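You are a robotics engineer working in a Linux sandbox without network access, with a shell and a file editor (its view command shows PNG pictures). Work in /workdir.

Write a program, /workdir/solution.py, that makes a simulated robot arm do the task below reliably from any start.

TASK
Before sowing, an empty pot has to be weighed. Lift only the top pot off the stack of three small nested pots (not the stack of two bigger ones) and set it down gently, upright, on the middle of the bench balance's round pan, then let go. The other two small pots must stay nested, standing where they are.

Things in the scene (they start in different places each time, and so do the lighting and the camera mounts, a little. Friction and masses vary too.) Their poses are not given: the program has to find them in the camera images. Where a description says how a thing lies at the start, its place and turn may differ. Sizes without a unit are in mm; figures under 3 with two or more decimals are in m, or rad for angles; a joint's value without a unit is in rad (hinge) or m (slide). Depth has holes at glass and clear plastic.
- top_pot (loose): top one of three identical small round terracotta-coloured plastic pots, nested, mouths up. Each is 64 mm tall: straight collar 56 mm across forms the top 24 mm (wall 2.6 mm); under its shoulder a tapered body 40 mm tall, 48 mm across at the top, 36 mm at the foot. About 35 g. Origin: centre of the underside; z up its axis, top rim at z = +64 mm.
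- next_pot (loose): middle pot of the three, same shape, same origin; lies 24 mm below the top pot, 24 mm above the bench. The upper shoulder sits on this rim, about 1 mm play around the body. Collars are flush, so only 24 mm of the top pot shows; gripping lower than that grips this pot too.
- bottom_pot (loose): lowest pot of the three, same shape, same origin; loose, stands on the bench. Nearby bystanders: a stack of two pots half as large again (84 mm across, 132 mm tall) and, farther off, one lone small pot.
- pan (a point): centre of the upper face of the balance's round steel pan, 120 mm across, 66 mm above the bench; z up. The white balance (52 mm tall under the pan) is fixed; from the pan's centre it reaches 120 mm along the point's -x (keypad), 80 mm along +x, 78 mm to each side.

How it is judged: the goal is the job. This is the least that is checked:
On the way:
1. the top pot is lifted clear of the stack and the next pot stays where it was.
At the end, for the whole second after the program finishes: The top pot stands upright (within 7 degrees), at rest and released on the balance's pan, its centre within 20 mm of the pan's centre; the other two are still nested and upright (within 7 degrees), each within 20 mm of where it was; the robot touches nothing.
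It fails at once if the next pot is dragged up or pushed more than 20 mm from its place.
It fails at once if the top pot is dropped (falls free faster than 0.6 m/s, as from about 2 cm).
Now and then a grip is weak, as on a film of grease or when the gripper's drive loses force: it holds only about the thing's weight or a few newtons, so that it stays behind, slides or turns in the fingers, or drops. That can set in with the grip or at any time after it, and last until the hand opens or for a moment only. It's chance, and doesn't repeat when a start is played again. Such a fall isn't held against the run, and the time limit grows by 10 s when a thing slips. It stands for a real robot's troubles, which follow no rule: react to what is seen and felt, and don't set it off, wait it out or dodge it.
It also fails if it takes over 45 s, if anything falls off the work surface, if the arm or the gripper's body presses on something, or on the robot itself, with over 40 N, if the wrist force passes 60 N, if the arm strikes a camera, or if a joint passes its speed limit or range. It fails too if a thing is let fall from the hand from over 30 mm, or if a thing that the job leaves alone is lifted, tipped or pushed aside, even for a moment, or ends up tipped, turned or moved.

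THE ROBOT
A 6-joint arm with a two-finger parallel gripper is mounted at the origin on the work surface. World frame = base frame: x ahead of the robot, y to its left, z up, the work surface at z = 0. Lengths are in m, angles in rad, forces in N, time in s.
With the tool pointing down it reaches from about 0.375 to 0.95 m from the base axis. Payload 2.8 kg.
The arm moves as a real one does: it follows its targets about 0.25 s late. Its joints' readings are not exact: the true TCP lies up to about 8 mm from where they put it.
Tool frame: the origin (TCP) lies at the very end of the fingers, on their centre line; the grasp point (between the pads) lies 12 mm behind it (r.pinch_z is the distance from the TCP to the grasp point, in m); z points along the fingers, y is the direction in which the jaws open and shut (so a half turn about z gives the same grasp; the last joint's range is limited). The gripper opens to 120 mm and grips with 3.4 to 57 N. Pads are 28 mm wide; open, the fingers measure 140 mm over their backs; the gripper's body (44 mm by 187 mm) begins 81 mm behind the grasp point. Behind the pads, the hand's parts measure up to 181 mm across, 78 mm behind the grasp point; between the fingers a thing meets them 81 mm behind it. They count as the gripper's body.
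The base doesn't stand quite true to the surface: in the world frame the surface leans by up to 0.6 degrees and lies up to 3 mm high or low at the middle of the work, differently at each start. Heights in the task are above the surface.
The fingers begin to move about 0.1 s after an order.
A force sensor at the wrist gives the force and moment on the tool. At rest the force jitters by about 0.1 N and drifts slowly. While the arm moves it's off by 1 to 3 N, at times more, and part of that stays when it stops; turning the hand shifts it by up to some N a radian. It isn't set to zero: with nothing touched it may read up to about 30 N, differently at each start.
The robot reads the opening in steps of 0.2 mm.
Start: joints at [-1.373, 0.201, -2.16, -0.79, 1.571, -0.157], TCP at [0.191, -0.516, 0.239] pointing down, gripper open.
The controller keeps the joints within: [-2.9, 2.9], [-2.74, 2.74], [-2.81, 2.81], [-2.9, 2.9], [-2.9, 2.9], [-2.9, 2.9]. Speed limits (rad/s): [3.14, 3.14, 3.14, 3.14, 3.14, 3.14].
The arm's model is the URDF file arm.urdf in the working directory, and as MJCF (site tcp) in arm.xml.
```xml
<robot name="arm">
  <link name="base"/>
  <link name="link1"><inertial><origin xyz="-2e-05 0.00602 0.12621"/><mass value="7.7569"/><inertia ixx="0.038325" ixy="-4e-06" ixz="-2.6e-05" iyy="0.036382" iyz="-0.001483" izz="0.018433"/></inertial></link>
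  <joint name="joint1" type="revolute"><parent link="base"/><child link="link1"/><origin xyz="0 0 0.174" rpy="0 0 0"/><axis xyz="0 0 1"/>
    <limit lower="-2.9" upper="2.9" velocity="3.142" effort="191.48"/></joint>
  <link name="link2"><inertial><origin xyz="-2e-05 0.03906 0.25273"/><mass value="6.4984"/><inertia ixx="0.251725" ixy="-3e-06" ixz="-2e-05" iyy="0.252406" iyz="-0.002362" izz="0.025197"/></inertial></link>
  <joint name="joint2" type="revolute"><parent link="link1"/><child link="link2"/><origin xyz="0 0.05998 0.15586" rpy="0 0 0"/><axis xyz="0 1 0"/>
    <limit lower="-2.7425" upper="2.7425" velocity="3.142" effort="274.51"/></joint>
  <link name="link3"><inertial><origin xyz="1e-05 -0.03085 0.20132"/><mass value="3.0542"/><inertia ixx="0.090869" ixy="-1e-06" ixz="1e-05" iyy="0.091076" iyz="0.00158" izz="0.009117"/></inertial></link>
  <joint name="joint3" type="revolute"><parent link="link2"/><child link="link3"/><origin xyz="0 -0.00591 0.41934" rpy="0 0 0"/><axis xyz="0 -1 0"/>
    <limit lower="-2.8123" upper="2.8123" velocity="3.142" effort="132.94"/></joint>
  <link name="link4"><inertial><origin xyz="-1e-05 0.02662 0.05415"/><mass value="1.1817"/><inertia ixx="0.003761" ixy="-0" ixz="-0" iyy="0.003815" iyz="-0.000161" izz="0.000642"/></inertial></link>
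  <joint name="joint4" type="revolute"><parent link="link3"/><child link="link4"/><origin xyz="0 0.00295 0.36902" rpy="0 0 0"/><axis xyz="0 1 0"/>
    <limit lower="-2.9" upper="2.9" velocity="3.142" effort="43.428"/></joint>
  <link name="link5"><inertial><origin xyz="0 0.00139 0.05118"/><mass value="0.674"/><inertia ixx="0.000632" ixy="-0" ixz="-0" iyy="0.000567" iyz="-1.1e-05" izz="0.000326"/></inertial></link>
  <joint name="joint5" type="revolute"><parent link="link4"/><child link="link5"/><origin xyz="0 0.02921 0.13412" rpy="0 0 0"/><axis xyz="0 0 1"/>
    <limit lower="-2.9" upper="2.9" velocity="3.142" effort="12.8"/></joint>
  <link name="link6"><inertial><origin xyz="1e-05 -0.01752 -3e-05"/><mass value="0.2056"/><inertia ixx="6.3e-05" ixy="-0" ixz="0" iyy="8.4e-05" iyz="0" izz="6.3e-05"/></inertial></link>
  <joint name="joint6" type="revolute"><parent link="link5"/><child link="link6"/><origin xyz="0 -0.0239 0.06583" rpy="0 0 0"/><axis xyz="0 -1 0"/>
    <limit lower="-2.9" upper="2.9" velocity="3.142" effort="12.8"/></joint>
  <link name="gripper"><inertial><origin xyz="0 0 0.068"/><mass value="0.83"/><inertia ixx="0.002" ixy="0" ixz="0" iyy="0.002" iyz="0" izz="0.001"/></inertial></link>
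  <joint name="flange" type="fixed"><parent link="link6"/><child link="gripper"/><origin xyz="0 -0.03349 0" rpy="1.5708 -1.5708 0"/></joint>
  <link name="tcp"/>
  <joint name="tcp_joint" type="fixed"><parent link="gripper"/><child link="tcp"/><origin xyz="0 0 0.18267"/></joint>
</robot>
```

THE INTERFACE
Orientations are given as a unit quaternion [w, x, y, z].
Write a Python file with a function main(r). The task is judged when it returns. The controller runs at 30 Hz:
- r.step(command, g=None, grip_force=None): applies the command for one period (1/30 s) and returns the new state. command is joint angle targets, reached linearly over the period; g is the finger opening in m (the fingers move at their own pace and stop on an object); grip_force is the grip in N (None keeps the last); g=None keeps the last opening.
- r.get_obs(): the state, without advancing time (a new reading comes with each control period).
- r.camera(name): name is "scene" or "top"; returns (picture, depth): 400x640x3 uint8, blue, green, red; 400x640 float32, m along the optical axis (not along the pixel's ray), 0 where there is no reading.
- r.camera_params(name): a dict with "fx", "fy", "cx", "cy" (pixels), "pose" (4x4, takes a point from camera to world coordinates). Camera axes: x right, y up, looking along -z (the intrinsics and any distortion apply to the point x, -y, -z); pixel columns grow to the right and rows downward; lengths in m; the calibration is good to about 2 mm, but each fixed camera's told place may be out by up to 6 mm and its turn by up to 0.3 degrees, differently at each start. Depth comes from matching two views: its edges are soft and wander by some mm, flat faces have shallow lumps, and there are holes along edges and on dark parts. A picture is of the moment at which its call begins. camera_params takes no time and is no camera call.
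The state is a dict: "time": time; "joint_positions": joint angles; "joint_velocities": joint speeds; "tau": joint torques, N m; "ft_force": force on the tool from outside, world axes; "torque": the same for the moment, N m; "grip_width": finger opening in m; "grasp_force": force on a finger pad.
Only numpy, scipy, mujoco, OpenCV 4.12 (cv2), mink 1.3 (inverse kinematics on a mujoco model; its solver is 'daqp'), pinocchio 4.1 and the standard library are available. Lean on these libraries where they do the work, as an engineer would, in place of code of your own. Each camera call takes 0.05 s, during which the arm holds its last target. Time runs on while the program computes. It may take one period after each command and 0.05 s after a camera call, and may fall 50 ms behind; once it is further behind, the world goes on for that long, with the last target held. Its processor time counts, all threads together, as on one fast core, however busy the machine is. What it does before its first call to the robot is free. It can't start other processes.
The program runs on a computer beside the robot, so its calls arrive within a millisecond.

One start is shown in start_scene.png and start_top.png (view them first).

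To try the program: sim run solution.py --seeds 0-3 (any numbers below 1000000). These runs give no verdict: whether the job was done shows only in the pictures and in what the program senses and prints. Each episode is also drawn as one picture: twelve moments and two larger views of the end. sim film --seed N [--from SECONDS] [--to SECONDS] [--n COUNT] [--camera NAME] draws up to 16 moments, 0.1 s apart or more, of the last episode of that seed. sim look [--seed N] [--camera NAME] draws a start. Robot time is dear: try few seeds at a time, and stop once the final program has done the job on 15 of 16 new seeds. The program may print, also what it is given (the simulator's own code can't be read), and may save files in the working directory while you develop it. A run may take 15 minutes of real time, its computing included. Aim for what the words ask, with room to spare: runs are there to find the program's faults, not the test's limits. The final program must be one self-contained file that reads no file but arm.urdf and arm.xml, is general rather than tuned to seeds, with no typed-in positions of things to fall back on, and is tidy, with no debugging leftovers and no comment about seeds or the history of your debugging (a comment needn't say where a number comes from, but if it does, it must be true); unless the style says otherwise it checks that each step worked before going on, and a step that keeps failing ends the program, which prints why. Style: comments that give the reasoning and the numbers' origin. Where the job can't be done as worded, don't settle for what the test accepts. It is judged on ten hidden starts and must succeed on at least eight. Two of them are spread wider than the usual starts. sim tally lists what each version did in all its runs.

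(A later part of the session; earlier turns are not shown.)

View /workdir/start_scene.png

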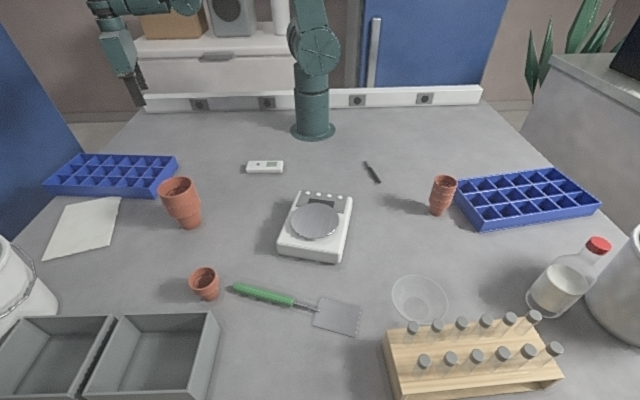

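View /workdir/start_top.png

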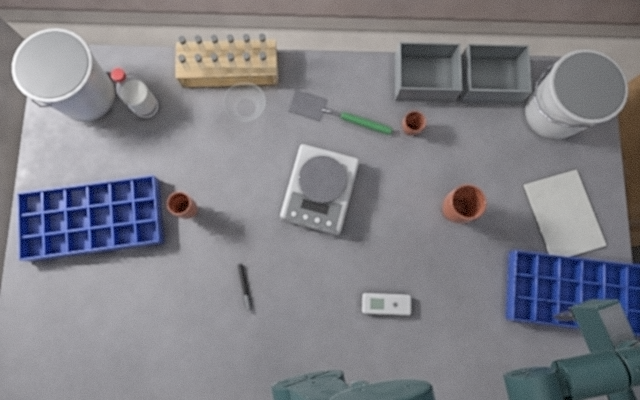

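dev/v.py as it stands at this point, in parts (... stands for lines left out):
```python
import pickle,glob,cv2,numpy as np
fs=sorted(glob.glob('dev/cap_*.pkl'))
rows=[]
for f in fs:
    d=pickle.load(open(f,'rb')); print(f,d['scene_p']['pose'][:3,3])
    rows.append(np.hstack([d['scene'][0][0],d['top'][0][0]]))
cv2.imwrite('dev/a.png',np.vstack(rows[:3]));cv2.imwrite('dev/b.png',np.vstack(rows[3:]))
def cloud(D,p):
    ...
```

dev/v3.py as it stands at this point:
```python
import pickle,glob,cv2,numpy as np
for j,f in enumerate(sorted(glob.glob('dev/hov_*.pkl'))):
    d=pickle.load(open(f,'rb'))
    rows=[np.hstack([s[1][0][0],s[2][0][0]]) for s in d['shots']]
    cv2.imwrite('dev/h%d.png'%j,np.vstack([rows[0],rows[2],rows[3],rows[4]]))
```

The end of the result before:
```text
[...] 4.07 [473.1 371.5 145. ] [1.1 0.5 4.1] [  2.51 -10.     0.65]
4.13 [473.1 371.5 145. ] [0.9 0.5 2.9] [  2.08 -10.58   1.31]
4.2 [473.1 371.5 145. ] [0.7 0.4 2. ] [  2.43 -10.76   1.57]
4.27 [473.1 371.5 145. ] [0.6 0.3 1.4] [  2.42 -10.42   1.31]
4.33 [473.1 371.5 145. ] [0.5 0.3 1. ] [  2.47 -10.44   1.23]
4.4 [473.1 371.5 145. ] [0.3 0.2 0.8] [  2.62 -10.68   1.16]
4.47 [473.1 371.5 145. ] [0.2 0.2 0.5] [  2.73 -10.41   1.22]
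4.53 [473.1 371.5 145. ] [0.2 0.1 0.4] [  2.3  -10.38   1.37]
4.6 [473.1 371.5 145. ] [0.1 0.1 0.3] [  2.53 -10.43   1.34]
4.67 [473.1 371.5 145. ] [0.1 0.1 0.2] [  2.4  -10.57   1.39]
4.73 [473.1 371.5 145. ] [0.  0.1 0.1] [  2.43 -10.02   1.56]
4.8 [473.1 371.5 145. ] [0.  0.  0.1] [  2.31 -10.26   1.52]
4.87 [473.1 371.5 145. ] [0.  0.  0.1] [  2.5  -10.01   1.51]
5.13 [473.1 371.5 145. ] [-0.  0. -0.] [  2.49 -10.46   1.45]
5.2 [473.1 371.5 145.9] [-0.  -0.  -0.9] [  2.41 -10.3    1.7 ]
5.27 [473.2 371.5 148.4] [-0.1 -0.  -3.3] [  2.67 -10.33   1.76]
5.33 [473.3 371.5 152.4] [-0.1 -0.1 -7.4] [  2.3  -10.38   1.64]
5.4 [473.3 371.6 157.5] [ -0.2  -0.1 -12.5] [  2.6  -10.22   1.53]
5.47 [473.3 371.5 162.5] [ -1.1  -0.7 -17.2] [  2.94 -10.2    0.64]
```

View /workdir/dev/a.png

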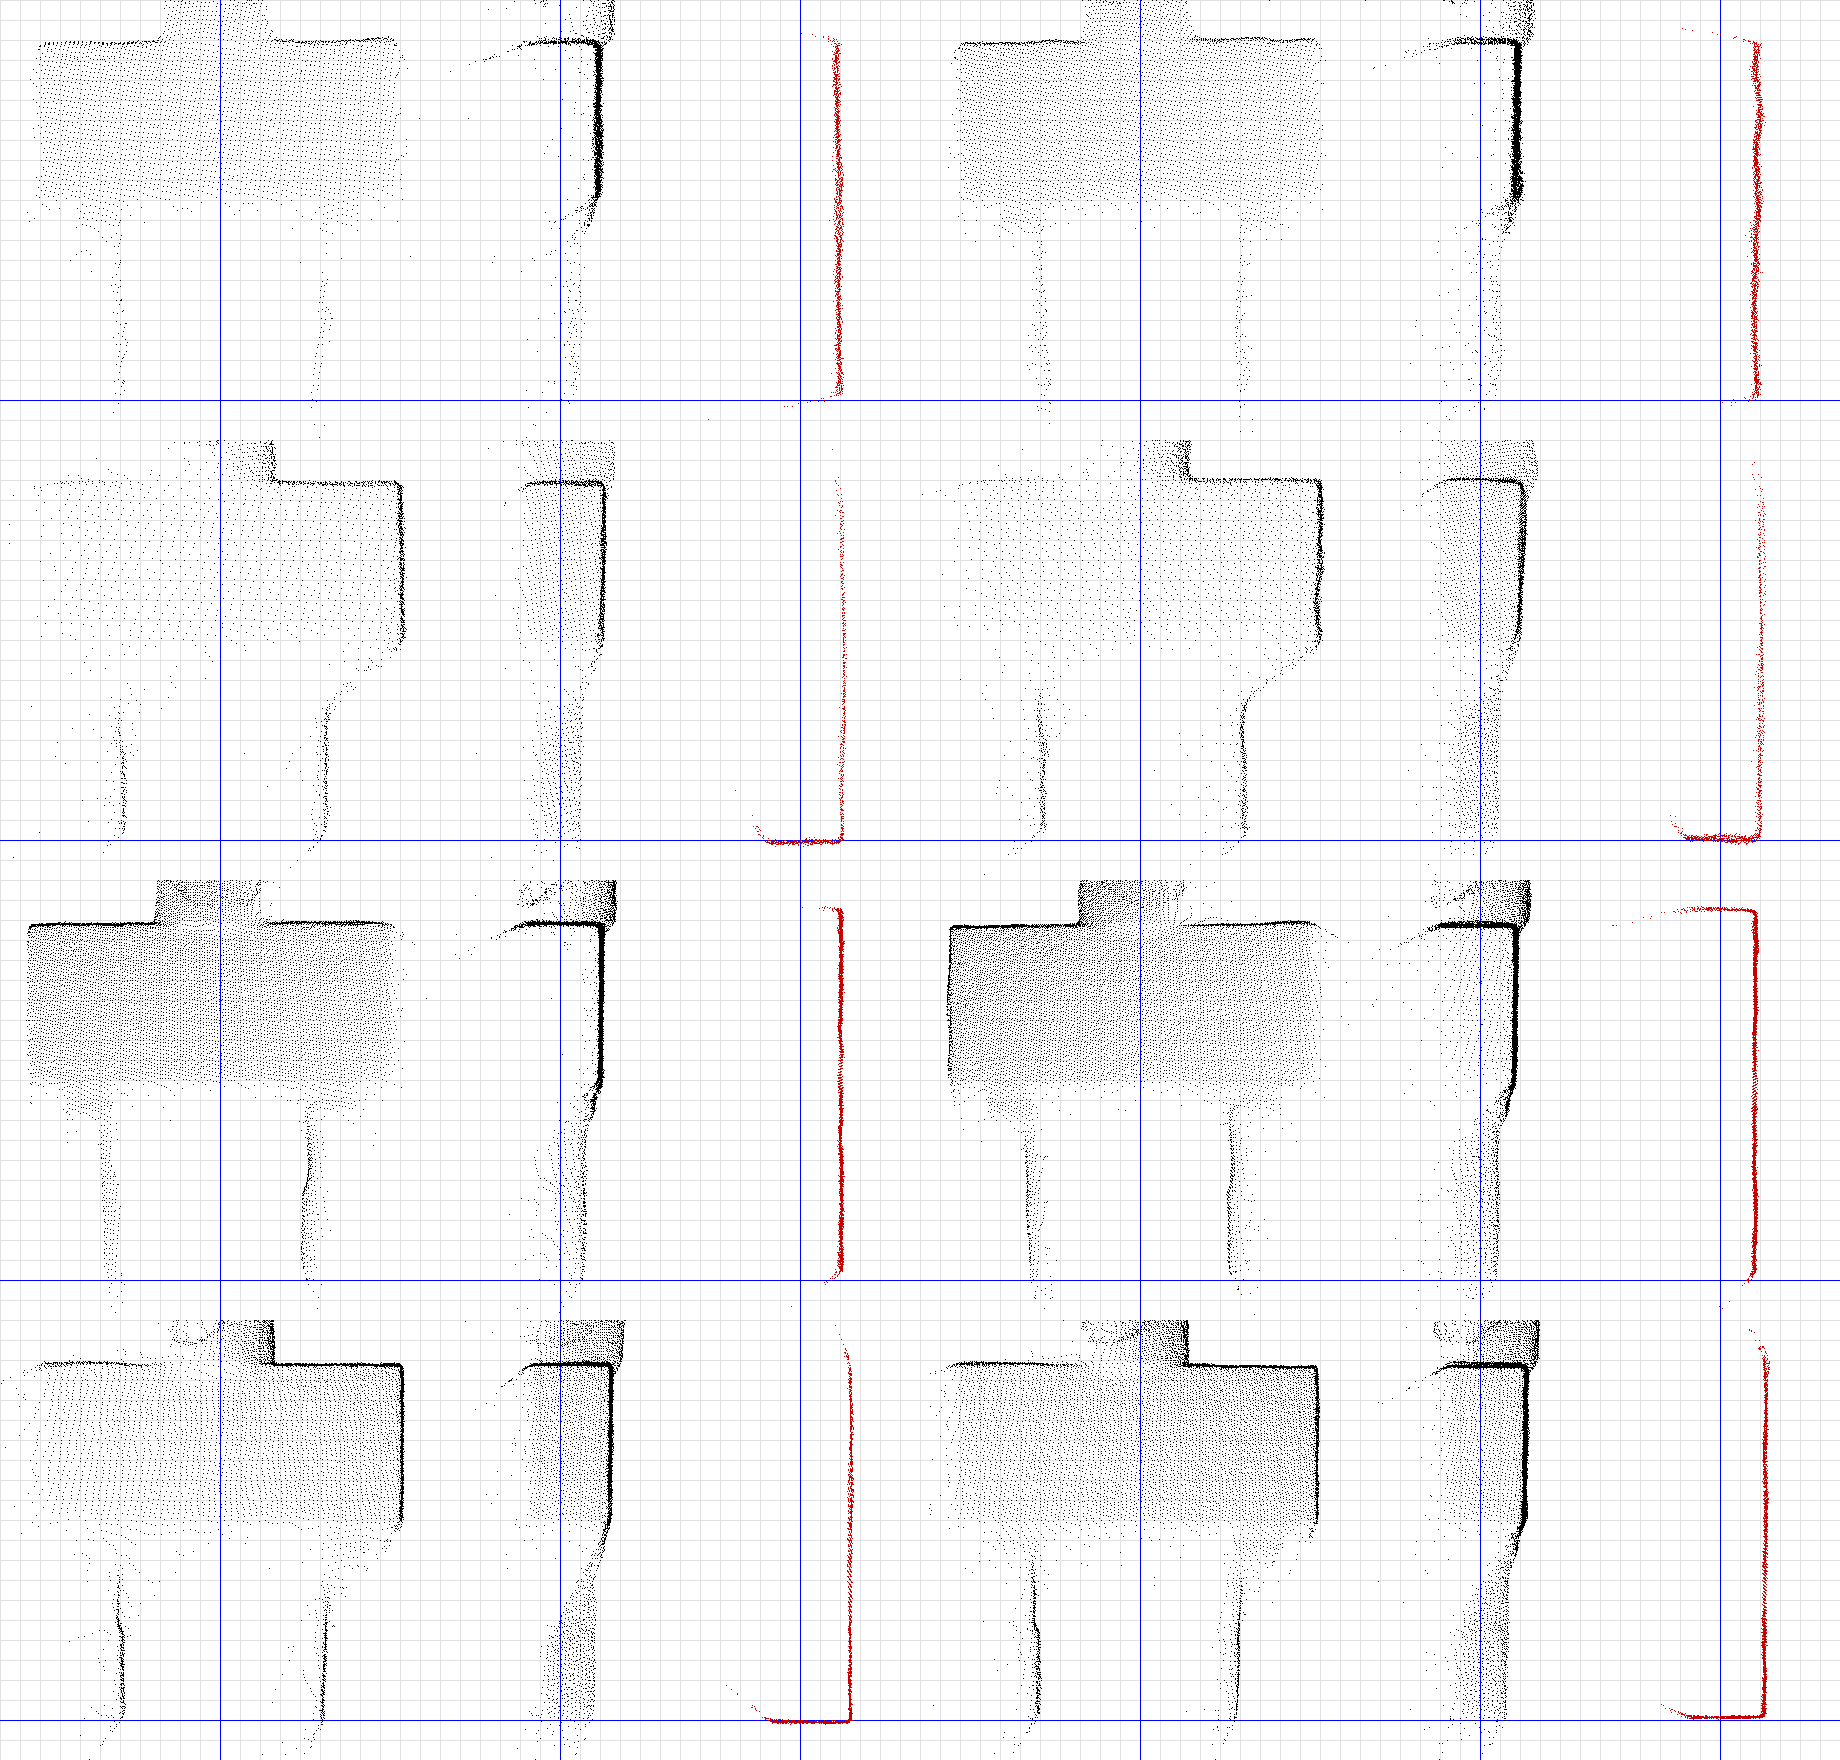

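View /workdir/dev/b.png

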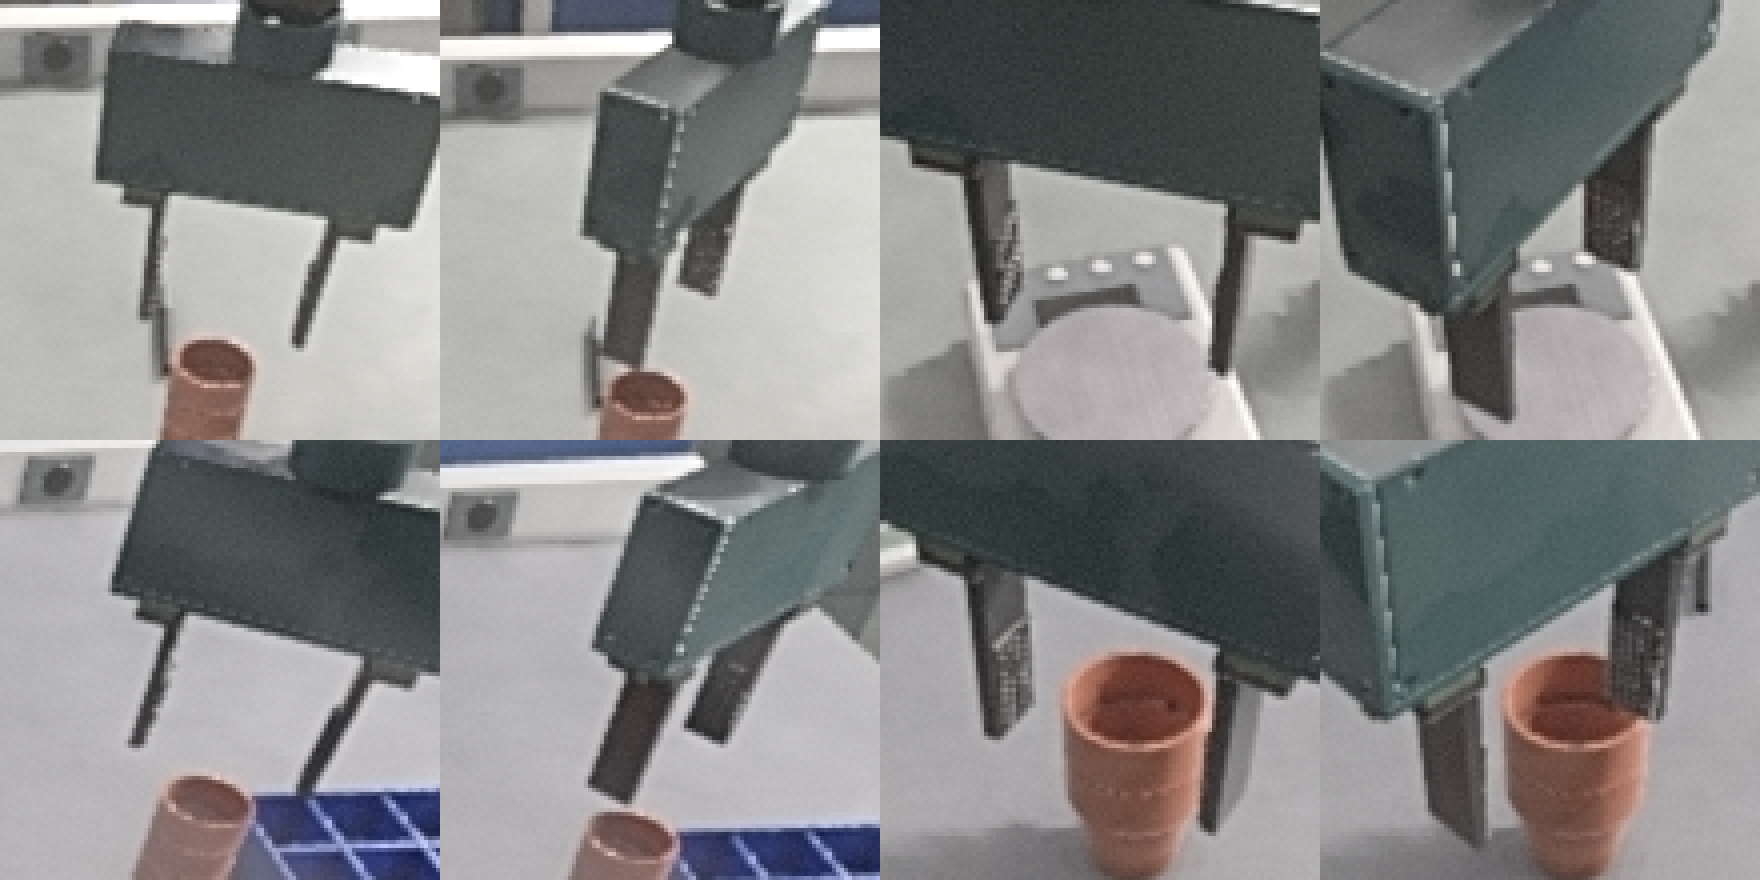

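```bash
cd /workdir; cat > dev/p1.py <<'E'
"""Lift the top pot off the stack of three small pots and stand it on the balance's pan.

The cameras' told poses and the arm's readings can disagree by about 15 mm, too much for a
24 mm collar. So the pots, the pan and the hand itself are all measured in the scene camera,
where these errors cancel. Positions are in the "bench frame": that camera's world, levelled
so that the bench is z = 0. Lengths are in m, angles in rad, forces in N.
"""
from dataclasses import dataclass

import cv2
import mink
import mujoco
import numpy as np
from scipy.optimize import least_squares
from scipy.spatial.transform import Rotation

UP = np.array([0.0, 0.0, 1.0])
RATE = 30

# Sizes from the task's description.
POT_HEIGHT, COLLAR_HEIGHT, COLLAR_WIDTH = 0.064, 0.024, 0.056
PAN_HEIGHT, PAN_RADIUS, BALANCE_HEIGHT = 0.066, 0.060, 0.052
BODY_HALF_X, BODY_HALF_Y = 0.022, 0.0935
BODY_BOTTOM = -0.093                      # tool z: 81 mm behind the grasp point, itself at -12 mm
PAD_HALF_WIDTH, FINGER_THICKNESS = 0.014, 0.010
# Tool z of the face on the wrist side of the gripper's body; measured in the depth pictures.
BODY_TOP = -0.179


class Failure(Exception):
    """The job cannot go on."""


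class Setback(Exception):
    """A step did not work; look again and have another try."""


def unit(v):
    return v / np.linalg.norm(v)


def angle_between(a, b):
    return np.arccos(np.clip(unit(a) @ unit(b), -1, 1))


def turn_onto(a, b):
    """The smallest rotation that takes direction a to direction b."""
    return Rotation.align_vectors([b], [a])[0].as_matrix()


def transform(rotation, position):
    matrix = np.eye(4)
    matrix[:3, :3], matrix[:3, 3] = rotation, position
    return matrix


def to_local(pose, points):
    return (points - pose[:3, 3]) @ pose[:3, :3]


# ---------------------------------------------------------------- seeing

class View:
    """One look through a camera, with every pixel's point in the bench frame."""

    def __init__(self, shots, params, pose):
        self.pose = pose
        self.focal = np.array([params["fx"], params["fy"]])
        self.centre = np.array([params["cx"], params["cy"]])
        depths = np.array([depth for _, depth in shots])
        depth = depths.sum(0) / np.maximum((depths > 0).sum(0), 1).astype(np.float32)
        rows, cols = np.indices(depth.shape, dtype=np.float32)
        rays = np.dstack([(cols - params["cx"]) / params["fx"],
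                          (params["cy"] - rows) / params["fy"], -np.ones_like(depth)])
        self.points = cv2.transform((rays * depth[..., None]).astype(np.float32), pose[:3])
        # Soft depth edges leave points floating between a thing and its background. They show
        # as a step of over 25 mm within 3 pixels, and so do the borders of holes.
        step = cv2.morphologyEx(depth, cv2.MORPH_GRADIENT, np.ones((3, 3), np.uint8))
        self.solid = (depth > 0) & (step < 0.025)

        picture = np.mean([picture for picture, _ in shots], axis=0, dtype=np.float32)
        blue, green, red = cv2.split(picture)
        # In the pictures the pots have red 30 to 60 levels over green, the grey bench under
        # 10. Wood is reddish too but yellower: its green-to-blue gap is the larger one.
        self.redness = np.where(red - green > green - blue, red - green, 0).astype(np.float32)
        self.terracotta = self.redness > 20

    def project(self, points):
        local = to_local(self.pose, points)
        return self.centre + self.focal * local[..., :2] * [1, -1] / -local[..., 2:]


def levelling(view):
    """The transform that puts the bench, as this view sees it, at z = 0."""
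    points = view.points[::4, ::4][view.solid[::4, ::4]].astype(float)
    reach = np.hypot(points[:, 0], points[:, 1])
    points = points[(points[:, 0] > 0.2) & (reach > 0.3) & (reach < 0.85)]
    design = np.c_[points[:, :2], np.ones(len(points))]
    plane = np.zeros(3)
    for gate in (0.025, 0.010, 0.005, 0.003, 0.003):     # closes in past the things on it
        near = np.abs(points[:, 2] - design @ plane) < gate
        if near.sum() < 500:
            raise Failure("the bench is not seen")
        plane = np.linalg.lstsq(design[near], points[near, 2], rcond=None)[0]
    rotation = turn_onto([-plane[0], -plane[1], 1], UP)
    return transform(rotation, -rotation @ [0, 0, plane[2]])


class Shape:
    """The outline (radius, height) of nested pots, from the sizes in the task."""

    def __init__(self, count, scale=1.0):
        top = 64 + 24 * (count - 1)
        outside = [(0, 0), (18, 0), (24, 40), (28, 40), (28, top)]
        inside = [(25.4, top), (25.4, top - 22), (21.5, top - 22), (15.5, top - 61), (0, top - 61)]
        self.outline = np.array(outside + inside) * scale / 1000
        self.height = top * scale / 1000
        turn = np.linspace(0, 2 * np.pi, 32, endpoint=False)
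        self.hull = np.vstack([np.c_[r * np.cos(turn), r * np.sin(turn), np.full(32, z)]
                               for r, z in self.outline[[1, 3, 4]]])


ONE_POT, TWO_POTS, THREE_POTS, BIG_POTS = Shape(1), Shape(2), Shape(3), Shape(2, 1.5)


@dataclass
class Pots:
    """A pot or a stack: its origin and z axis are the task's (foot centre, toward the mouth)."""
    shape: Shape
    pose: np.ndarray
    misfit: float = 0.0

    @property
    def foot(self):
        return self.pose[:3, 3]

    @property
    def axis(self):
        return self.pose[:3, 2]

    def distance(self, points):
        """From each point to the nearest wall."""
        local = to_local(self.pose, points)
        flat = np.c_[np.hypot(local[:, 0], local[:, 1]), local[:, 2]]
        edges = np.diff(self.shape.outline, axis=0)
        offsets = flat[:, None] - self.shape.outline[:-1]
        along = np.clip((offsets * edges).sum(2) / (edges ** 2).sum(1), 0, 1)
        return np.sqrt(((offsets - along[..., None] * edges) ** 2).sum(2).min(1))


def standing(shape, x, y, z=0.0):
    return Pots(shape, transform(np.eye(3), [x, y, z]))


# A silhouette is described by how far it extends in each of these directions of the picture.
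COMPASS = np.array([[np.cos(a), np.sin(a)] for a in np.arange(24) * np.pi / 12]).T
# How far a fit may be expected to move its guess: x, y, z, then turns about the pot's x and y.
STANDING = (0.02, 0.02, 0.001, 0.002, 0.002)
ANY_POSE = (0.02, 0.02, 0.02, 0.5, 0.5)
IN_JAWS = (0.01, 0.004, 0.01, 0.01, 0.3)   # y is the jaws' axis, the one it can turn about
MISFIT_LIMIT = 1.0


def evidence(view, pots, others, gate):
    """The depth points within `gate` of `pots` and the extents of their colour silhouette."""
    rows, cols = np.nonzero(view.terracotta & view.solid)
    points = view.points[rows, cols].astype(float)
    distance = pots.distance(points)
    foreign = np.zeros(len(points), bool)
    for other in others:
        foreign |= other.distance(points) < np.minimum(distance, 0.008)
    own = (distance < gate) & ~foreign
    if own.sum() < 40:
        return None
    # Colour edges are truer than depth edges. Grow the patch over the pixels that have no
    # sound depth, and take its border from the colour, at a quarter of a pixel.
    patch = np.zeros(view.solid.shape, np.uint8)
    patch[rows[own], cols[own]] = 1
    patch = cv2.dilate(patch, cv2.getStructuringElement(cv2.MORPH_ELLIPSE, (9, 9)))
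    patch[rows[foreign], cols[foreign]] = 0
    left, top, width, height = cv2.boundingRect(patch)
    redness = (view.redness * patch)[top:top + height, left:left + width]
    fine = cv2.resize(redness, None, fx=4, fy=4) > 0.5 * np.median(view.redness[rows[own], cols[own]])
    border = cv2.convexHull(cv2.findNonZero(fine.astype(np.uint8)))[:, 0]
    extents = (((border + 0.5) / 4 - 0.5 + [left, top]) @ COMPASS).max(0)
    return points[own][::1 + own.sum() // 120], extents


def fit_pots(views, guess, freedom, others=()):
    """Fit a pose to silhouettes and depth. `misfit` is the mean error in units of 2 mm."""
    middle = transform(np.eye(3), [0, 0, guess.shape.height / 2])

    def posed(x):
        change = transform(Rotation.from_rotvec([x[3], x[4], 0]).as_matrix(), x[:3])
        return Pots(guess.shape, guess.pose @ middle @ change @ np.linalg.inv(middle))

    def errors(x, seen):
        pots = posed(x)
        hull = pots.shape.hull @ pots.pose[:3, :3].T + pots.foot
        parts = []
        for view, (points, extents) in seen:
            pixel = np.linalg.norm(pots.foot - view.pose[:3, 3]) / view.focal[0]
            parts.append((((view.project(hull) @ COMPASS).max(0) - extents) * pixel / 0.002, 1.0))
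            # Neighbouring depth points err together, so all of them count as about 15.
            parts.append((pots.distance(points) / 0.002, np.sqrt(15 / len(points))))
        return parts

    def residuals(scaled, seen):
        # A Cauchy loss, so that a finger hiding part of the pot does not pull the fit.
        return np.concatenate([weight * np.sign(e) * np.sqrt(np.log1p(e ** 2))
                               for e, weight in errors(scaled * freedom, seen)] + [scaled])

    scaled = np.zeros(5)
    for gate in (0.020, 0.010):
        found = [(view, evidence(view, posed(scaled * freedom), others, gate)) for view in views]
        seen = [item for item in found if item[1] is not None]
        if not seen:
            return Pots(guess.shape, guess.pose, np.inf)
        scaled = least_squares(residuals, scaled, args=(seen,), ftol=1e-3, max_nfev=15).x
    result = posed(scaled * freedom)
    result.misfit = np.mean([np.abs(e).mean() for e, _ in errors(scaled * freedom, seen)])
    return result


def terracotta_clumps(views, known=()):
    """Groups of pot-coloured points that stand apart on the bench, less the `known` pots."""
    points = np.vstack([view.points[view.terracotta & view.solid] for view in views]).astype(float)
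    reach = np.hypot(points[:, 0], points[:, 1])
    # No pot stands higher than the big stack, or a small one on the pan or in that stack.
    points = points[(reach > 0.2) & (reach < 1.0) & (points[:, 0] > 0)
                    & (points[:, 2] > 0.005) & (points[:, 2] < 0.17)]
    for pots in known:
        points = points[pots.distance(points) > 0.008]
    cells = ((points[:, :2] + 1.0) / 0.005).astype(int)
    grid = np.zeros((400, 400), np.uint8)
    grid[cells[:, 0], cells[:, 1]] = 1
    count, labels = cv2.connectedComponents(cv2.dilate(grid, np.ones((2, 2), np.uint8)))
    labels = labels[cells[:, 0], cells[:, 1]]
    return [points[labels == i] for i in range(1, count) if (labels == i).sum() > 80]


def find_standing_pots(scene, top):
    """Every pot or stack on the bench, and the shift that brings `top` onto `scene`."""
    found, shifts = [], []
    for clump in terracotta_clumps([scene, top]):
        x, y = np.percentile(clump[:, :2], [3, 97], axis=0).mean(0)
        above = min((fit_pots([top], standing(shape, x, y), STANDING)
                     for shape in (ONE_POT, THREE_POTS, BIG_POTS)), key=lambda pots: pots.misfit)
        if above.misfit < 2 * MISFIT_LIMIT:
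            found.append(above)
    for i, above in enumerate(found):
        front = fit_pots([scene], standing(above.shape, *above.foot[:2]), STANDING,
                         found[:i] + found[i + 1:])
        if front.misfit < MISFIT_LIMIT:
            shifts.append((front.foot - above.foot) * [1, 1, 0])
            found[i] = front
    if not shifts:
        raise Failure("the two cameras do not agree on any pot")
    return found, np.mean(shifts, axis=0)


def find_pan(views):
    """The centre of the pan: a 120 mm disc at its height, with the balance's lower top around."""
    cell = 0.002
    x, y = np.meshgrid(np.arange(0.2, 0.95, cell), np.arange(-0.7, 0.7, cell), indexing="ij")
    plane = np.dstack([x, y, np.full_like(x, PAN_HEIGHT)])
    radius = np.hypot(*np.mgrid[-38:39, -38:39]) * cell      # the balance reaches 78 mm at least
    disc = (radius < PAN_RADIUS).astype(np.float32)
    ring = ((radius >= PAN_RADIUS) & (radius < 0.076)).astype(np.float32)
    score = 0
    for view in views:
        pixels = view.project(plane).astype(np.float32)
        height = cv2.remap(view.points[..., 2] * view.solid, pixels, None, cv2.INTER_NEAREST)
        half_step = (PAN_HEIGHT - BALANCE_HEIGHT) / 2
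        on_pan = (np.abs(height - PAN_HEIGHT) < half_step).astype(np.float32)
        on_balance = (np.abs(height - BALANCE_HEIGHT) < half_step).astype(np.float32)
        score += (cv2.filter2D(on_pan, -1, disc - ring) + cv2.filter2D(on_balance, -1, ring))
    score /= len(views) * (disc.sum() + ring.sum())
    if score.max() < 0.6:
        raise Failure("the balance's pan is not found")
    return plane[score > score.max() - 0.02].mean(0)


def hand_error(view, tool):
    """Where the gripper's body is seen, less where `tool` puts it; and along how many axes.

    Each face of the body that the camera sees gives the error along one tool axis."""
    points = to_local(tool, view.points[view.solid])
    low = np.array([-BODY_HALF_X, -BODY_HALF_Y, BODY_TOP])
    high = np.array([BODY_HALF_X, BODY_HALF_Y, BODY_BOTTOM - 0.010])   # short of the finger slides
    points = points[((points > low - 0.03) & (points < high + 0.03)).all(1)]
    sight = unit(to_local(tool, view.pose[:3, 3]) - (low + high) / 2)
    error = np.zeros(3)
    for gate in (0.020, 0.010, 0.005, 0.004):
        measured = 0
        for axis in range(3):
            # Skip faces seen at under 12 degrees, and the one the fingers stand on.
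            if abs(sight[axis]) < 0.2 or (axis == 2 and sight[axis] > 0):
                continue
            local = points - error
            gap = local[:, axis] - (high if sight[axis] > 0 else low)[axis]
            inside = np.delete((local > low + 0.007) & (local < high - 0.007), axis, 1).all(1)
            face = inside & (np.abs(gap) < gate)
            if axis == 2:
                face &= np.abs(local[:, 1]) > 0.04                     # beside the wrist
            if face.sum() >= 25:
                error[axis] += np.median(gap[face])
                measured += 1
    return tool[:3, :3] @ error, measured
E
cat > dev/t1.py <<'E'
import pickle,glob,time
exec(open('dev/p1.py').read())
np.set_printoptions(precision=1,suppress=True)
m=mujoco.MjModel.from_xml_path('arm.xml'); cfg=mink.Configuration(m)
def fk(q):
    cfg.update(q); return cfg.get_transform_frame_to_world('tcp','site').as_matrix()
for f in sorted(glob.glob('dev/cap_*.pkl')+glob.glob('dev/hov_*.pkl')):
    d=pickle.load(open(f,'rb'));V={};L={};t=time.time()
    for n in('scene','top'):
        p=d[n+'_p'];L[n]=levelling(View(d[n][:3],p,p['pose']));V[n]=View(d[n][:3],p,L[n]@p['pose'])
    F,sh=find_standing_pots(V['scene'],V['top']);t1=time.time()-t
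    print(f,'shift',sh*1e3,round(t1,2))
    for P in F:
        a=fit_pots([V['top']],P,STANDING);b=fit_pots([V['scene']],P,ANY_POSE);c=fit_pots([V['scene']],P,(.02,.02,.02,.002,.002))
        print('  ',P.shape.height,P.foot*1e3,round(P.misfit,2),'top',(P.foot-a.foot)*1e3,round(a.misfit,2),'free',(b.foot-P.foot)*1e3,round(np.degrees(angle_between(b.axis,UP)),1),'freez',(c.foot-P.foot)*1e3,
          [round(fit_pots([V['top']],standing(s,*a.foot[:2]),STANDING).misfit,1) for s in (ONE_POT,TWO_POTS,THREE_POTS,BIG_POTS)])
    t=time.time();a=find_pan([V['scene']]);b=find_pan([V['top']]);print('   pan',a*1e3,(a-b)*1e3,round(time.time()-t,2))
    for o,sc,_ in d.get('shots',[]):
        v=View(sc,d['scene_p'],V['scene'].pose);e,n=hand_error(v,L['scene']@fk(o['joint_positions']));print('   hand',e*1e3,n)
E
OMP_NUM_THREADS=1 python3 dev/t1.py
```

```text
dev/cap_1799214708078.pkl shift [ 4.4 -9.4  0. ] 0.4
   0.132 [573.5 234.   -0.1] 0.52 top [  4.  -11.    0.1] 0.56 free [-1.7  3.1 -0.7] 2.1 freez [-0.   0.  -0.1] [np.float64(3.3), np.float64(3.0), np.float64(4.4), np.float64(0.6)]
   0.112 [619.6  86.    0.2] 0.47 top [ 5.1 -9.5 -0.6] 0.6 free [-1.5  2.  -0.2] 2.1 freez [0.1 0.  0.2] [np.float64(2.8), np.float64(2.0), np.float64(0.6), np.float64(4.9)]
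   0.064 [ 733.6 -204.     0.8] 0.31 top [ 4.5 -7.9 -0.9] 0.79 free [0.3 0.1 1.2] 0.3 freez [0.4 0.2 1.2] [np.float64(0.8), np.float64(1.7), np.float64(2.5), np.float64(6.6)]
   pan [ 535.7 -260.3   66. ] [11.1 -6.3  0. ] 0.1
dev/cap_1799214708190.pkl shift [-9.6  2.9  0. ] 0.36
   0.132 [531.2  -7.5   0.8] 0.52 top [-10.2   2.6   0.2] 0.84 free [-2.2  2.7  0.8] 2.3 freez [0.3 0.1 1. ] [np.float64(3.0), np.float64(3.7), np.float64(4.1), np.float64(0.8)]
   0.112 [ 568.2 -327.4    0.8] 0.54 top [-8.2  3.1 -0.3] 0.67 free [-2.5  0.9  1. ] 2.3 freez [0.3 0.5 1.2] [np.float64(2.5), np.float64(2.2), np.float64(0.7), np.float64(4.9)]
   0.064 [ 748.3 -181.4    0.5] 0.49 top [-10.    2.8  -0.3] 0.54 free [-1.8  2.4  1.7] 3.9 freez [0.7 0.5 2. ] [np.float64(0.5), np.float64(1.2), np.float64(2.3), np.float64(6.8)]
   pan [506.  309.4  66. ] [-5.   3.4  0. ] 0.1
dev/cap_1799214708275.pkl shift [-6.4 -1.3  0. ] 0.44
   0.112 [455.5 314.4   0. ] 0.81 top [-0. -0. -0.] 0.81 free [-18.8   3.1   0.3] 9.0 freez [-6.6 -1.7 -0.5] [inf, np.float64(1.9), np.float64(0.8), np.float64(5.7)]
   0.132 [549.2  52.9   0.2] 0.67 top [-6.6 -1.7  0.4] 0.77 free [-6.6  2.9 -0.5] 4.2 freez [0.  0.  0.3] [np.float64(3.0), np.float64(3.4), np.float64(3.8), np.float64(0.8)]
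   0.064 [ 692.9 -294.3    1.1] 0.58 top [-5.8 -1.1  0.3] 0.53 free [-4.1  1.5  1.9] 5.8 freez [0.4 0.5 1.6] [np.float64(0.6), np.float64(1.6), np.float64(2.7), np.float64(7.0)]
   pan [ 543. -307.   66.] [-1.  1.  0.] 0.08
dev/cap_1799214708330.pkl shift [-1.7  5.1  0. ] 0.29
   0.112 [436.7 -80.    0.4] 0.69 top [-0.9  4.9 -0. ] 0.66 free [-5.4  2.2  0.3] 4.5 freez [0.1 0.1 0.6] [inf, np.float64(1.7), np.float64(0.7), np.float64(5.2)]
   0.132 [516.4 284.4   1.3] 0.66 top [-2.7  4.4  0.2] 0.92 free [-2.2  0.7  1.1] 2.2 freez [ 0.6 -0.3  1.8] [np.float64(3.3), np.float64(3.6), np.float64(4.3), np.float64(0.9)]
   0.064 [ 729.5 -218.1    0.7] 0.54 top [-1.1  5.9 -0.2] 0.58 free [-2.8  2.6  2.6] 5.3 freez [0.5 0.3 1.5] [np.float64(0.6), np.float64(1.5), np.float64(2.5), np.float64(6.9)]
   pan [ 489.8 -309.7   66. ] [2.6 7.8 0. ] 0.07
dev/cap_1799214717243.pkl shift [-1.3 -1.1  0. ] 0.3
   0.112 [420.4 387.    0.5] 0.7 top [-4.1 -2.4 -0.5] 0.78 free [-1.5  4.9  0.7] 4.2 freez [0.2 0.  0.6] [inf, np.float64(2.4), np.float64(0.8), np.float64(5.3)]
   0.132 [ 585.7 -303.5    0.5] 0.55 top [ 0.6 -1.   0.1] 0.7 free [-3.2  0.4  0.2] 2.2 freez [0.2 0.2 0.5] [np.float64(3.9), np.float64(3.7), np.float64(4.0), np.float64(0.7)]
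   0.064 [ 733.6 -258.     0.9] 0.45 top [ 0.   0.2 -0.3] 0.48 free [-0.7  1.6  2. ] 2.3 freez [0.8 0.5 2.1] [np.float64(0.5), np.float64(1.5), np.float64(2.6), np.float64(7.1)]
   pan [506.6  -7.1  66. ] [3.6 0.9 0. ] 0.09
dev/cap_1799214717268.pkl shift [2.  1.3 0. ] 0.38
   0.112 [ 535.1 -181.4    0.8] 1.0 top [ 2.4 -0.6 -0.2] 0.62 free [-9.8 -1.7  2.9] 8.0 freez [0.3 0.2 1. ] [inf, np.float64(2.0), np.float64(0.6), np.float64(5.0)]
   0.132 [568.7 -16.4   0.9] 0.66 top [0.5 2.4 0.4] 0.68 free [-2.1  3.7  1.4] 3.0 freez [ 0.6 -0.   1.4] [np.float64(3.2), np.float64(4.1), np.float64(4.4), np.float64(0.7)]
   0.064 [ 748.1 -253.8    0.6] 0.63 top [ 3.5  2.  -0.3] 0.51 free [-3.7  2.8  2.8] 6.2 freez [0.5 0.6 1.8] [np.float64(0.5), np.float64(1.5), np.float64(2.6), np.float64(7.3)]
   pan [565.6 297.2  66. ] [2.9 3.4 0. ] 0.09
dev/hov_1799214869822.pkl shift [2.6 2.7 0. ] 0.7
   0.112 [450.6 214.7   0.6] 0.6 top [ 2.4  1.  -0.3] 0.6 free [-3.4  1.5  0.7] 3.7 freez [ 0.3 -0.1  1.4] [inf, np.float64(2.1), np.float64(0.6), np.float64(4.9)]
   0.132 [ 547.5 -292.9    0.9] 0.59 top [2.8 4.  0.4] 0.95 free [-3.6  0.7  0.9] 2.6 freez [0.3 0.4 1.2] [np.float64(4.2), np.float64(3.6), np.float64(4.7), np.float64(0.9)]
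   0.064 [ 744.1 -184.     0.9] 0.63 top [ 3.1  3.  -0.4] 0.72 free [-3.   1.   3.8] 6.0 freez [0.4 0.3 2. ] [np.float64(0.7), np.float64(1.0), np.float64(2.0), np.float64(6.5)]
   pan [603.   9.  66.] [7.6 3.  0. ] 0.12
   hand [-2.6  1.  -0.1] 2
   hand [-2.4  0.9 -0.5] 2
   hand [-2.2  1.6 -0.5] 3
   hand [-1.3  0.5 -0.8] 2
   hand [ 0.   4.1 -1.3] 3
dev/hov_1799214870390.pkl shift [-2.6  3.   0. ] 0.62
   0.112 [474.9 371.6   1.4] 0.54 top [ 0.   1.2 -0.9] 0.89 free [ 0.6 -0.2  1.3] 0.5 freez [ 0.5 -0.6  1.2] [inf, np.float64(2.5), np.float64(1.0), np.float64(5.3)]
   0.132 [565.9  32.6   0.7] 0.62 top [-3.2  3.5 -0.1] 0.77 free [-1.7  2.7  0.9] 2.3 freez [0.4 0.  1.2] [np.float64(3.5), np.float64(3.7), np.float64(4.5), np.float64(0.8)]
   0.064 [ 719.4 -245.3    1. ] 0.55 top [-3.9  4.7 -0.4] 0.66 free [-2.6  2.9  2.1] 4.9 freez [0.6 0.4 1.9] [np.float64(0.7), np.float64(1.4), np.float64(2.5), np.float64(6.7)]
   pan [ 542.3 -261.7   66. ] [2.3 7.8 0. ] 0.1
   hand [-2.9  2.   0.4] 2
   hand [-2.6  1.8  0.4] 2
   hand [-3.   2.5  1.3] 3
   hand [-2.6  3.8 -1.7] 3
   hand [-2.6  4.1 -2.1] 3
```

```bash
cd /workdir; cat > dev/t2.py <<'E'
import pickle,glob,time
exec(open('dev/p1.py').read())
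np.set_printoptions(precision=1,suppress=True,linewidth=200)
T=[];T2=[]
for f in sorted(glob.glob('dev/cap_*.pkl')+glob.glob('dev/hov_*.pkl')):
    d=pickle.load(open(f,'rb'));V={};L={};t=time.time()
    for n in('scene','top'):
        p=d[n+'_p'];L[n]=levelling(View(d[n][:3],p,p['pose']));V[n]=View(d[n][:3],p,L[n]@p['pose'])
    F,sh=find_standing_pots(V['scene'],V['top']);v=V['scene']
    P=[p for p in F if p.shape is THREE_POTS][0];P=fit_pots([v],P,STANDING)
    h=v.project(P.shape.hull@P.pose[:3,:3].T+P.foot);u0,v0=(h.mean(0)-[22,30]).astype(int)
    pts,ext=evidence(v,P,[],.01);print(((h@COMPASS).max(0)-ext))
    im=np.mean([s[0] for s in d['scene'][:3]],0)
    for out,src in((T,im.astype('u1')),(T2,cv2.applyColorMap(np.clip((im[...,2]-im[...,1])*3+30,0,255).astype('u1'),cv2.COLORMAP_TURBO))):
        c=cv2.resize(src[v0:v0+64,u0:u0+44],None,fx=5,fy=5,interpolation=0)
        cv2.polylines(c,[cv2.convexHull(((h-[u0,v0]+.5)*5).astype('i4'))],True,(255,255,255),1);out.append(c)
cv2.imwrite('dev/a.png',np.vstack([np.hstack(T),np.hstack(T2)]))
E
python3 dev/t2.py
```

View /workdir/dev/a.png

```text
[ 0.9  0.2  0.2  0.4  0.2  0.2  0.2  0.3  0.5  0.7  1.   0.9  1.   0.1  0.1  0.1 -0.   0.1  0.1  0.1  0.4  0.7  0.8  0.9]
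[-0.   0.1  0.1  0.1  0.1  0.4  1.   1.4  1.7  1.8  0.6 -0.1  0.  -0.1 -0.2 -0.1 -0.2  0.   0.4  0.4  0.5  0.6  0.1 -0.1]
[ 0.3 -0.   0.6  2.   3.3  3.3  2.7  2.4  2.1  2.   1.9  1.9  1.6  0.8  0.1  0.1  0.   0.1  0.3  0.3  0.2  0.4  0.3  0.2]
[-0.2 -0.2  0.3  0.4  0.5  0.6  1.   1.3  1.6  1.6  1.4  1.2 -0.1 -0.2 -0.   0.2  0.1  0.2  0.8  0.5  0.2  0.4  0.3  0.1]
[ 0.7  0.2 -0.4 -0.1  0.1  0.1  0.3  0.4  0.8  1.4  1.7  1.7  1.6  0.8  0.   0.  -0.1 -0.1 -0.  -0.1  0.4  0.5  0.5  0.6]
[ 0.5  1.9  2.1  2.3  2.3  2.5  2.8  3.   3.   2.6  1.5 -0.1  0.1  0.  -0.  -0.1 -0.1 -0.1  0.1  0.3  0.3  0.3 -0.1 -0.9]
[-0.  -0.   0.3  1.   0.9  0.8  0.8  0.6  0.5  0.8  0.8  0.7  0.4 -0.5 -0.3 -0.1  0.2  0.5  0.5  0.7  0.4  0.3  0.2  0.1]
[-0.1 -0.3 -0.7  0.1  0.5  0.5  0.2  0.  -0.   0.   0.3  0.3  0.3  0.2 -0.9 -0.7 -0.5 -0.1  0.1  0.1  0.1  0.1  0.2  0.1]
```

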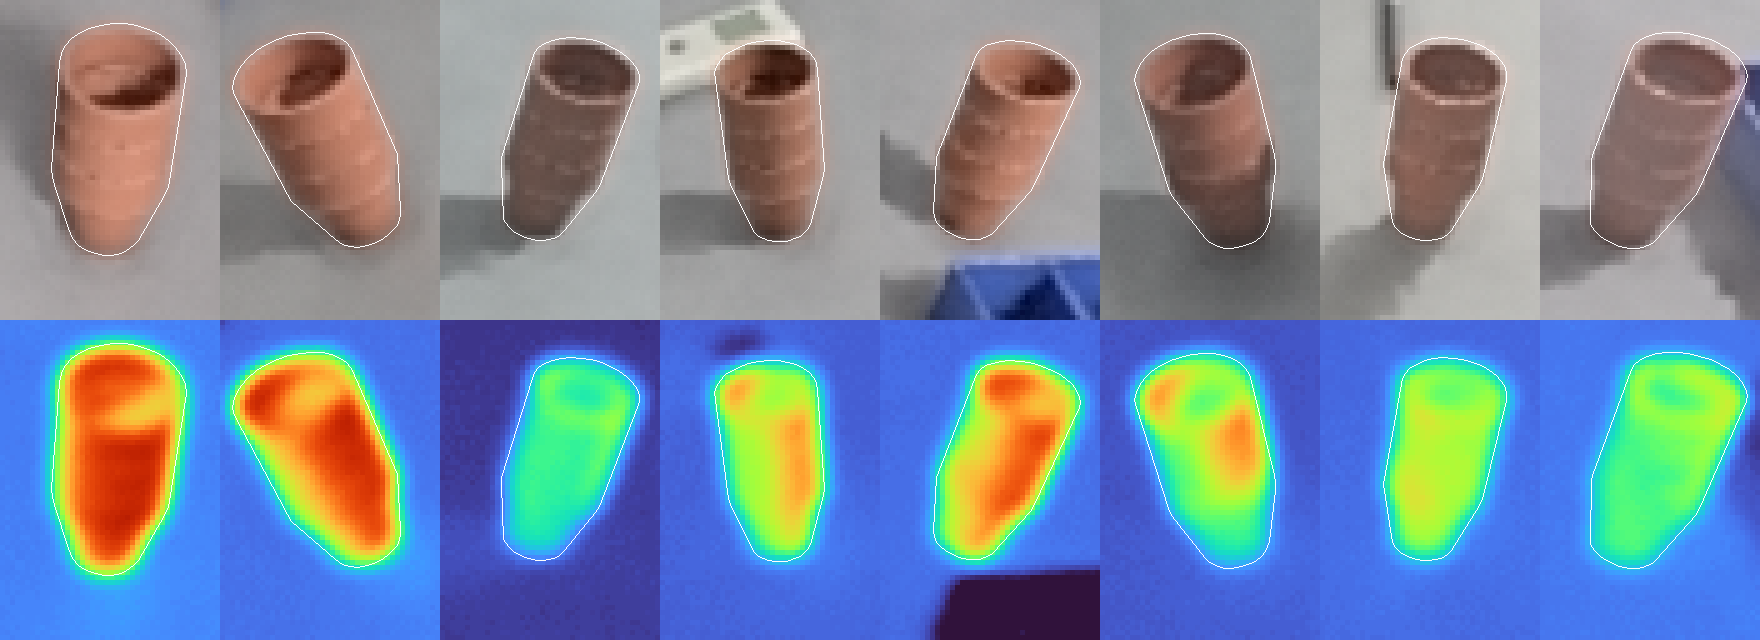

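```bash
cd /workdir; python3 - <<'E'
s=open('dev/p1.py').read()
a=s.index("        blue, green, red = cv2.split");b=s.index("    def project")
s=s[:a]+'''        grey = np.median(picture[::8, ::8][np.abs(self.points[::8, ::8, 2]) < 0.02], axis=0)
        blue, green, red = cv2.split(picture * (grey.mean() / grey))       # white balance on the bench
        # In the pictures the pots have red 15 (in shade) to 70 levels over green. Wood is
        # reddish too but yellower: its green-to-blue gap is the larger one.
        self.redness = np.maximum(red - green, 0)
        self.terracotta = (self.redness > 14) & (red - green > green - blue)

'''+s[b:]
a=s.index("    redness = (view.redness * patch)");b=s.index("    border = ")
s=s[:a]+'''    redness = (view.redness * patch)[top:top + height, left:left + width]
    # The edge lies at half the redness just inside it, whether that side is lit or shaded.
    excess = redness - np.maximum(0.5 * cv2.dilate(redness, np.ones((5, 5), np.uint8)), 8)
    fine = cv2.resize(excess, None, fx=4, fy=4) > 0
'''+s[b:]
s=s.replace("(9, 9)","(11, 11)")
open('dev/p1.py','w').write(s)
E
python3 dev/t2.py; OMP_NUM_THREADS=1 python3 dev/t1.py | sed 's/np.float64//g'
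```

```text
[-0.1  0.2  0.4  0.3  0.  -0.3 -0.2 -0.1  0.2  0.5  0.6  0.   0.  -0.4 -0.   0.2 -0.  -0.1 -0.2  0.1  0.3  0.4  0.2  0. ]
[-0.1 -0.   0.1  0.  -0.2 -0.3  0.3  0.6  0.8  0.5  0.3 -0.2 -0.1 -0.2 -0.  -0.  -0.  -0.2 -0.1  0.2  0.4  0.5  0.1  0. ]
[-0.1 -0.4 -0.2  0.   0.1  0.4  0.2  0.1  0.2  0.2  0.2 -0.   0.1 -0.1 -0.2 -0.  -0.1 -0.1 -0.1 -0.   0.1  0.4  0.3  0.1]
[-0.   0.   0.4  0.3  0.  -0.1  0.2  0.5  0.6  0.4  0.2  0.1 -0.3 -0.3  0.1  0.3  0.3  0.3  0.4 -0.2 -0.2  0.3  0.2  0.1]
[ 0.1 -0.1  0.   0.1  0.1 -0.2 -0.1  0.   0.5  0.7  0.4  0.2 -0.  -0.2  0.1  0.2  0.  -0.2 -0.2 -0.1  0.3  0.2  0.3  0.2]
[ 1.1  0.1  0.5  0.3  0.1 -0.   0.2  0.2  0.3  0.3  0.1 -0.1  0.   0.   0.2  0.3  0.1 -0.2 -0.2 -0.   0.2  0.1 -0.  -0.3]
[-0.3 -0.3  0.   0.6  0.2 -0.2 -0.4 -0.4 -0.2  0.2  0.1  0.   0.  -0.8 -0.5 -0.2 -0.2 -0.1 -0.2  0.  -0.1  0.2  0.  -0.2]
[-0.2 -0.3 -0.8  0.   0.3  0.1 -0.1 -0.1 -0.1  0.2  0.  -0.   0.  -0.1 -0.2  0.  -0.2 -0.3 -0.1 -0.2  0.1  0.3  0.1 -0.1]
dev/cap_1799214708078.pkl shift [ 5.5 -9.2  0. ] 0.44
   0.132 [573.9 234.1  -0. ] 0.34 top [  5.4 -10.4   0.3] 0.5 free [ 0.1 -0.   0. ] 0.1 freez [ 0. -0. -0.] [(3.7), (3.6), (4.5), (0.5)]
   0.112 [619.8  86.    0.1] 0.32 top [ 5.8 -9.4 -0.5] 0.61 free [-0.4  0.6 -0. ] 0.6 freez [ 0.  -0.   0.1] [(2.8), (2.0), (0.6), (4.8)]
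   0.064 [ 733.9 -204.     0.7] 0.29 top [ 5.6 -8.1 -0.9] 0.79 free [0.6 0.1 1.1] 0.4 freez [0.4 0.2 1.1] [(0.9), (1.5), (2.5), (6.6)]
   pan [ 535.7 -260.3   66. ] [11.1 -6.3  0. ] 0.09
dev/cap_1799214708190.pkl shift [-9.3  2.9  0. ] 0.48
   0.132 [531.6  -7.6   0.3] 0.3 top [-9.2  2.6  0.1] 0.71 free [-0.4  0.2  0.1] 0.4 freez [0.1 0.  0.3] [(3.5), (4.3), (4.8), (0.7)]
   0.112 [ 568.2 -327.     0.8] 0.34 top [-8.6  3.1 -0.1] 0.57 free [-0.9  0.8  0.7] 1.1 freez [0.2 0.2 0.7] [(2.5), (2.2), (0.6), (4.7)]
   0.064 [ 748.4 -181.     0.4] 0.33 top [-9.6  2.7 -0.3] 0.56 free [-0.2  1.1  0.8] 1.5 freez [0.4 0.2 0.9] [(0.6), (1.2), (2.3), (6.8)]
   pan [506.  309.4  66. ] [-5.   3.4  0. ] 0.1
dev/cap_1799214708275.pkl shift [-7.  -1.2  0. ] 0.42
   0.112 [448.4 313.2   1. ] 0.47 top [-7.3 -0.8  0.1] 0.48 free [-0.5  0.3  0.9] 1.2 freez [ 0.6 -0.3  1.1] [(2.8), (1.9), (0.5), (5.1)]
   0.132 [549.3  53.9   0.6] 0.38 top [-6.6 -1.8  0.3] 0.68 free [0.  0.4 0.7] 0.4 freez [ 0.4 -0.1  0.8] [(3.5), (3.8), (4.0), (0.7)]
   0.064 [ 692.2 -293.8    1.2] 0.4 top [-6.6 -0.9  0.3] 0.55 free [-0.1  0.9  2. ] 1.3 freez [0.8 0.7 2.2] [(0.5), (1.5), (2.6), (6.9)]
   pan [ 543. -307.   66.] [-1.  1.  0.] 0.09
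dev/cap_1799214708330.pkl shift [-1.7  5.1  0. ] 0.63
   0.112 [436.6 -79.5   0.5] 0.45 top [-1.2  5.1 -0.1] 0.64 free [-1.5  0.3  0.3] 1.7 freez [0.2 0.1 0.6] [(2.9), (1.7), (0.6), (4.8)]
   0.132 [516.9 284.    0.6] 0.4 top [-1.8  4.6 -0. ] 0.62 free [-0.2 -0.6  0.5] 0.6 freez [ 0.3 -0.2  0.5] [(3.8), (4.0), (4.2), (0.6)]
   0.064 [ 729.2 -217.6    0.6] 0.33 top [-1.6  5.7 -0.2] 0.54 free [-0.7  1.1  1.2] 2.0 freez [0.4 0.2 1.1] [(0.6), (1.5), (2.5), (6.8)]
   pan [ 489.8 -309.7   66. ] [2.6 7.8 0. ] 0.08
dev/cap_1799214717243.pkl shift [-0.4 -0.6  0. ] 0.31
   0.112 [420.7 387.4   0.4] 0.41 top [-3.  -1.5 -0.5] 0.72 free [-0.8  0.8  0.2] 1.2 freez [ 0.1 -0.1  0.3] [inf, (2.4), (0.7), (5.5)]
   0.132 [ 585.9 -303.2    0.6] 0.34 top [ 1.6 -1.2  0.3] 0.65 free [0.3 1.1 0.7] 0.7 freez [0.4 0.2 0.7] [(4.2), (3.8), (4.6), (0.6)]
   0.064 [ 733.5 -257.3    0.6] 0.42 top [ 0.4  0.6 -0.3] 0.62 free [0.7 1.4 1.4] 2.0 freez [0.4 0.2 1.1] [(0.6), (1.3), (2.4), (6.9)]
   pan [506.6  -7.1  66. ] [3.6 0.9 0. ] 0.08
dev/cap_1799214717268.pkl shift [1.7 1.  0. ] 0.34
   0.112 [ 534.7 -180.5    0.8] 0.36 top [ 1.9 -0.5 -0.3] 0.57 free [-0.5 -0.3  0.6] 0.8 freez [0.3 0.1 0.9] [(2.6), (2.0), (0.6), (4.7)]
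   0.132 [569.2 -16.7   0.7] 0.41 top [1.2 1.4 0.3] 0.55 free [ 0.6 -0.1  1. ] 0.2 freez [0.4 0.  1. ] [(3.5), (4.8), (5.6), (0.5)]
   0.064 [ 747.3 -253.3    0.8] 0.48 top [ 2.3  1.9 -0.2] 0.49 free [-2.3  2.1  2.5] 4.4 freez [0.9 0.8 2.1] [(0.5), (1.3), (2.5), (7.0)]
   pan [565.6 297.2  66. ] [2.9 3.4 0. ] 0.08
dev/hov_1799214869822.pkl shift [3.2 2.9 0. ] 0.43
   0.112 [451.  214.9   0.8] 0.44 top [ 3.1  1.7 -0.2] 0.56 free [0.5 0.  0.9] 0.2 freez [ 0.4 -0.2  0.9] [inf, (2.1), (0.6), (4.8)]
   0.132 [ 548.1 -292.5    0.5] 0.35 top [3.7 3.7 0.5] 0.72 free [0.4 0.7 0.6] 0.4 freez [0.2 0.1 0.5] [(4.6), (4.1), (5.0), (0.7)]
   0.064 [ 744.5 -183.7    0.7] 0.35 top [ 3.2  3.1 -0.4] 0.63 free [0.8 0.1 1.3] 0.4 freez [0.5 0.2 1.4] [(0.6), (1.2), (2.2), (6.5)]
   pan [603.   9.  66.] [7.6 3.  0. ] 0.09
   hand [-2.6  1.  -0.1] 2
   hand [-2.4  0.9 -0.5] 2
   hand [-2.2  1.6 -0.5] 3
   hand [-1.3  0.5 -0.8] 2
   hand [ 0.   4.1 -1.3] 3
dev/hov_1799214870390.pkl shift [-1.3  3.2  0. ] 0.42
   0.112 [475.2 370.3   0.5] 0.42 top [ 1.2  1.5 -1. ] 0.74 free [ 0.8 -0.6  0.7] 0.5 freez [ 0.4 -0.3  0.6] [(2.8), (2.5), (0.8), (4.7)]
   0.132 [566.7  32.2   0.1] 0.33 top [-1.5  3.  -0.2] 0.67 free [0.3 0.3 0.1] 0.3 freez [0.  0.  0.1] [(3.9), (4.0), (4.2), (0.7)]
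   0.064 [ 719.6 -245.1    0.7] 0.33 top [-3.4  4.8 -0.2] 0.56 free [0.3 1.1 1.2] 1.2 freez [0.3 0.2 1. ] [(0.6), (1.4), (2.5), (6.8)]
   pan [ 542.3 -261.7   66. ] [2.3 7.8 0. ] 0.11
   hand [-2.9  2.   0.4] 2
   hand [-2.6  1.8  0.4] 2
   hand [-3.   2.5  1.3] 3
   hand [-2.6  3.8 -1.7] 3
   hand [-2.6  4.1 -2.1] 3
```

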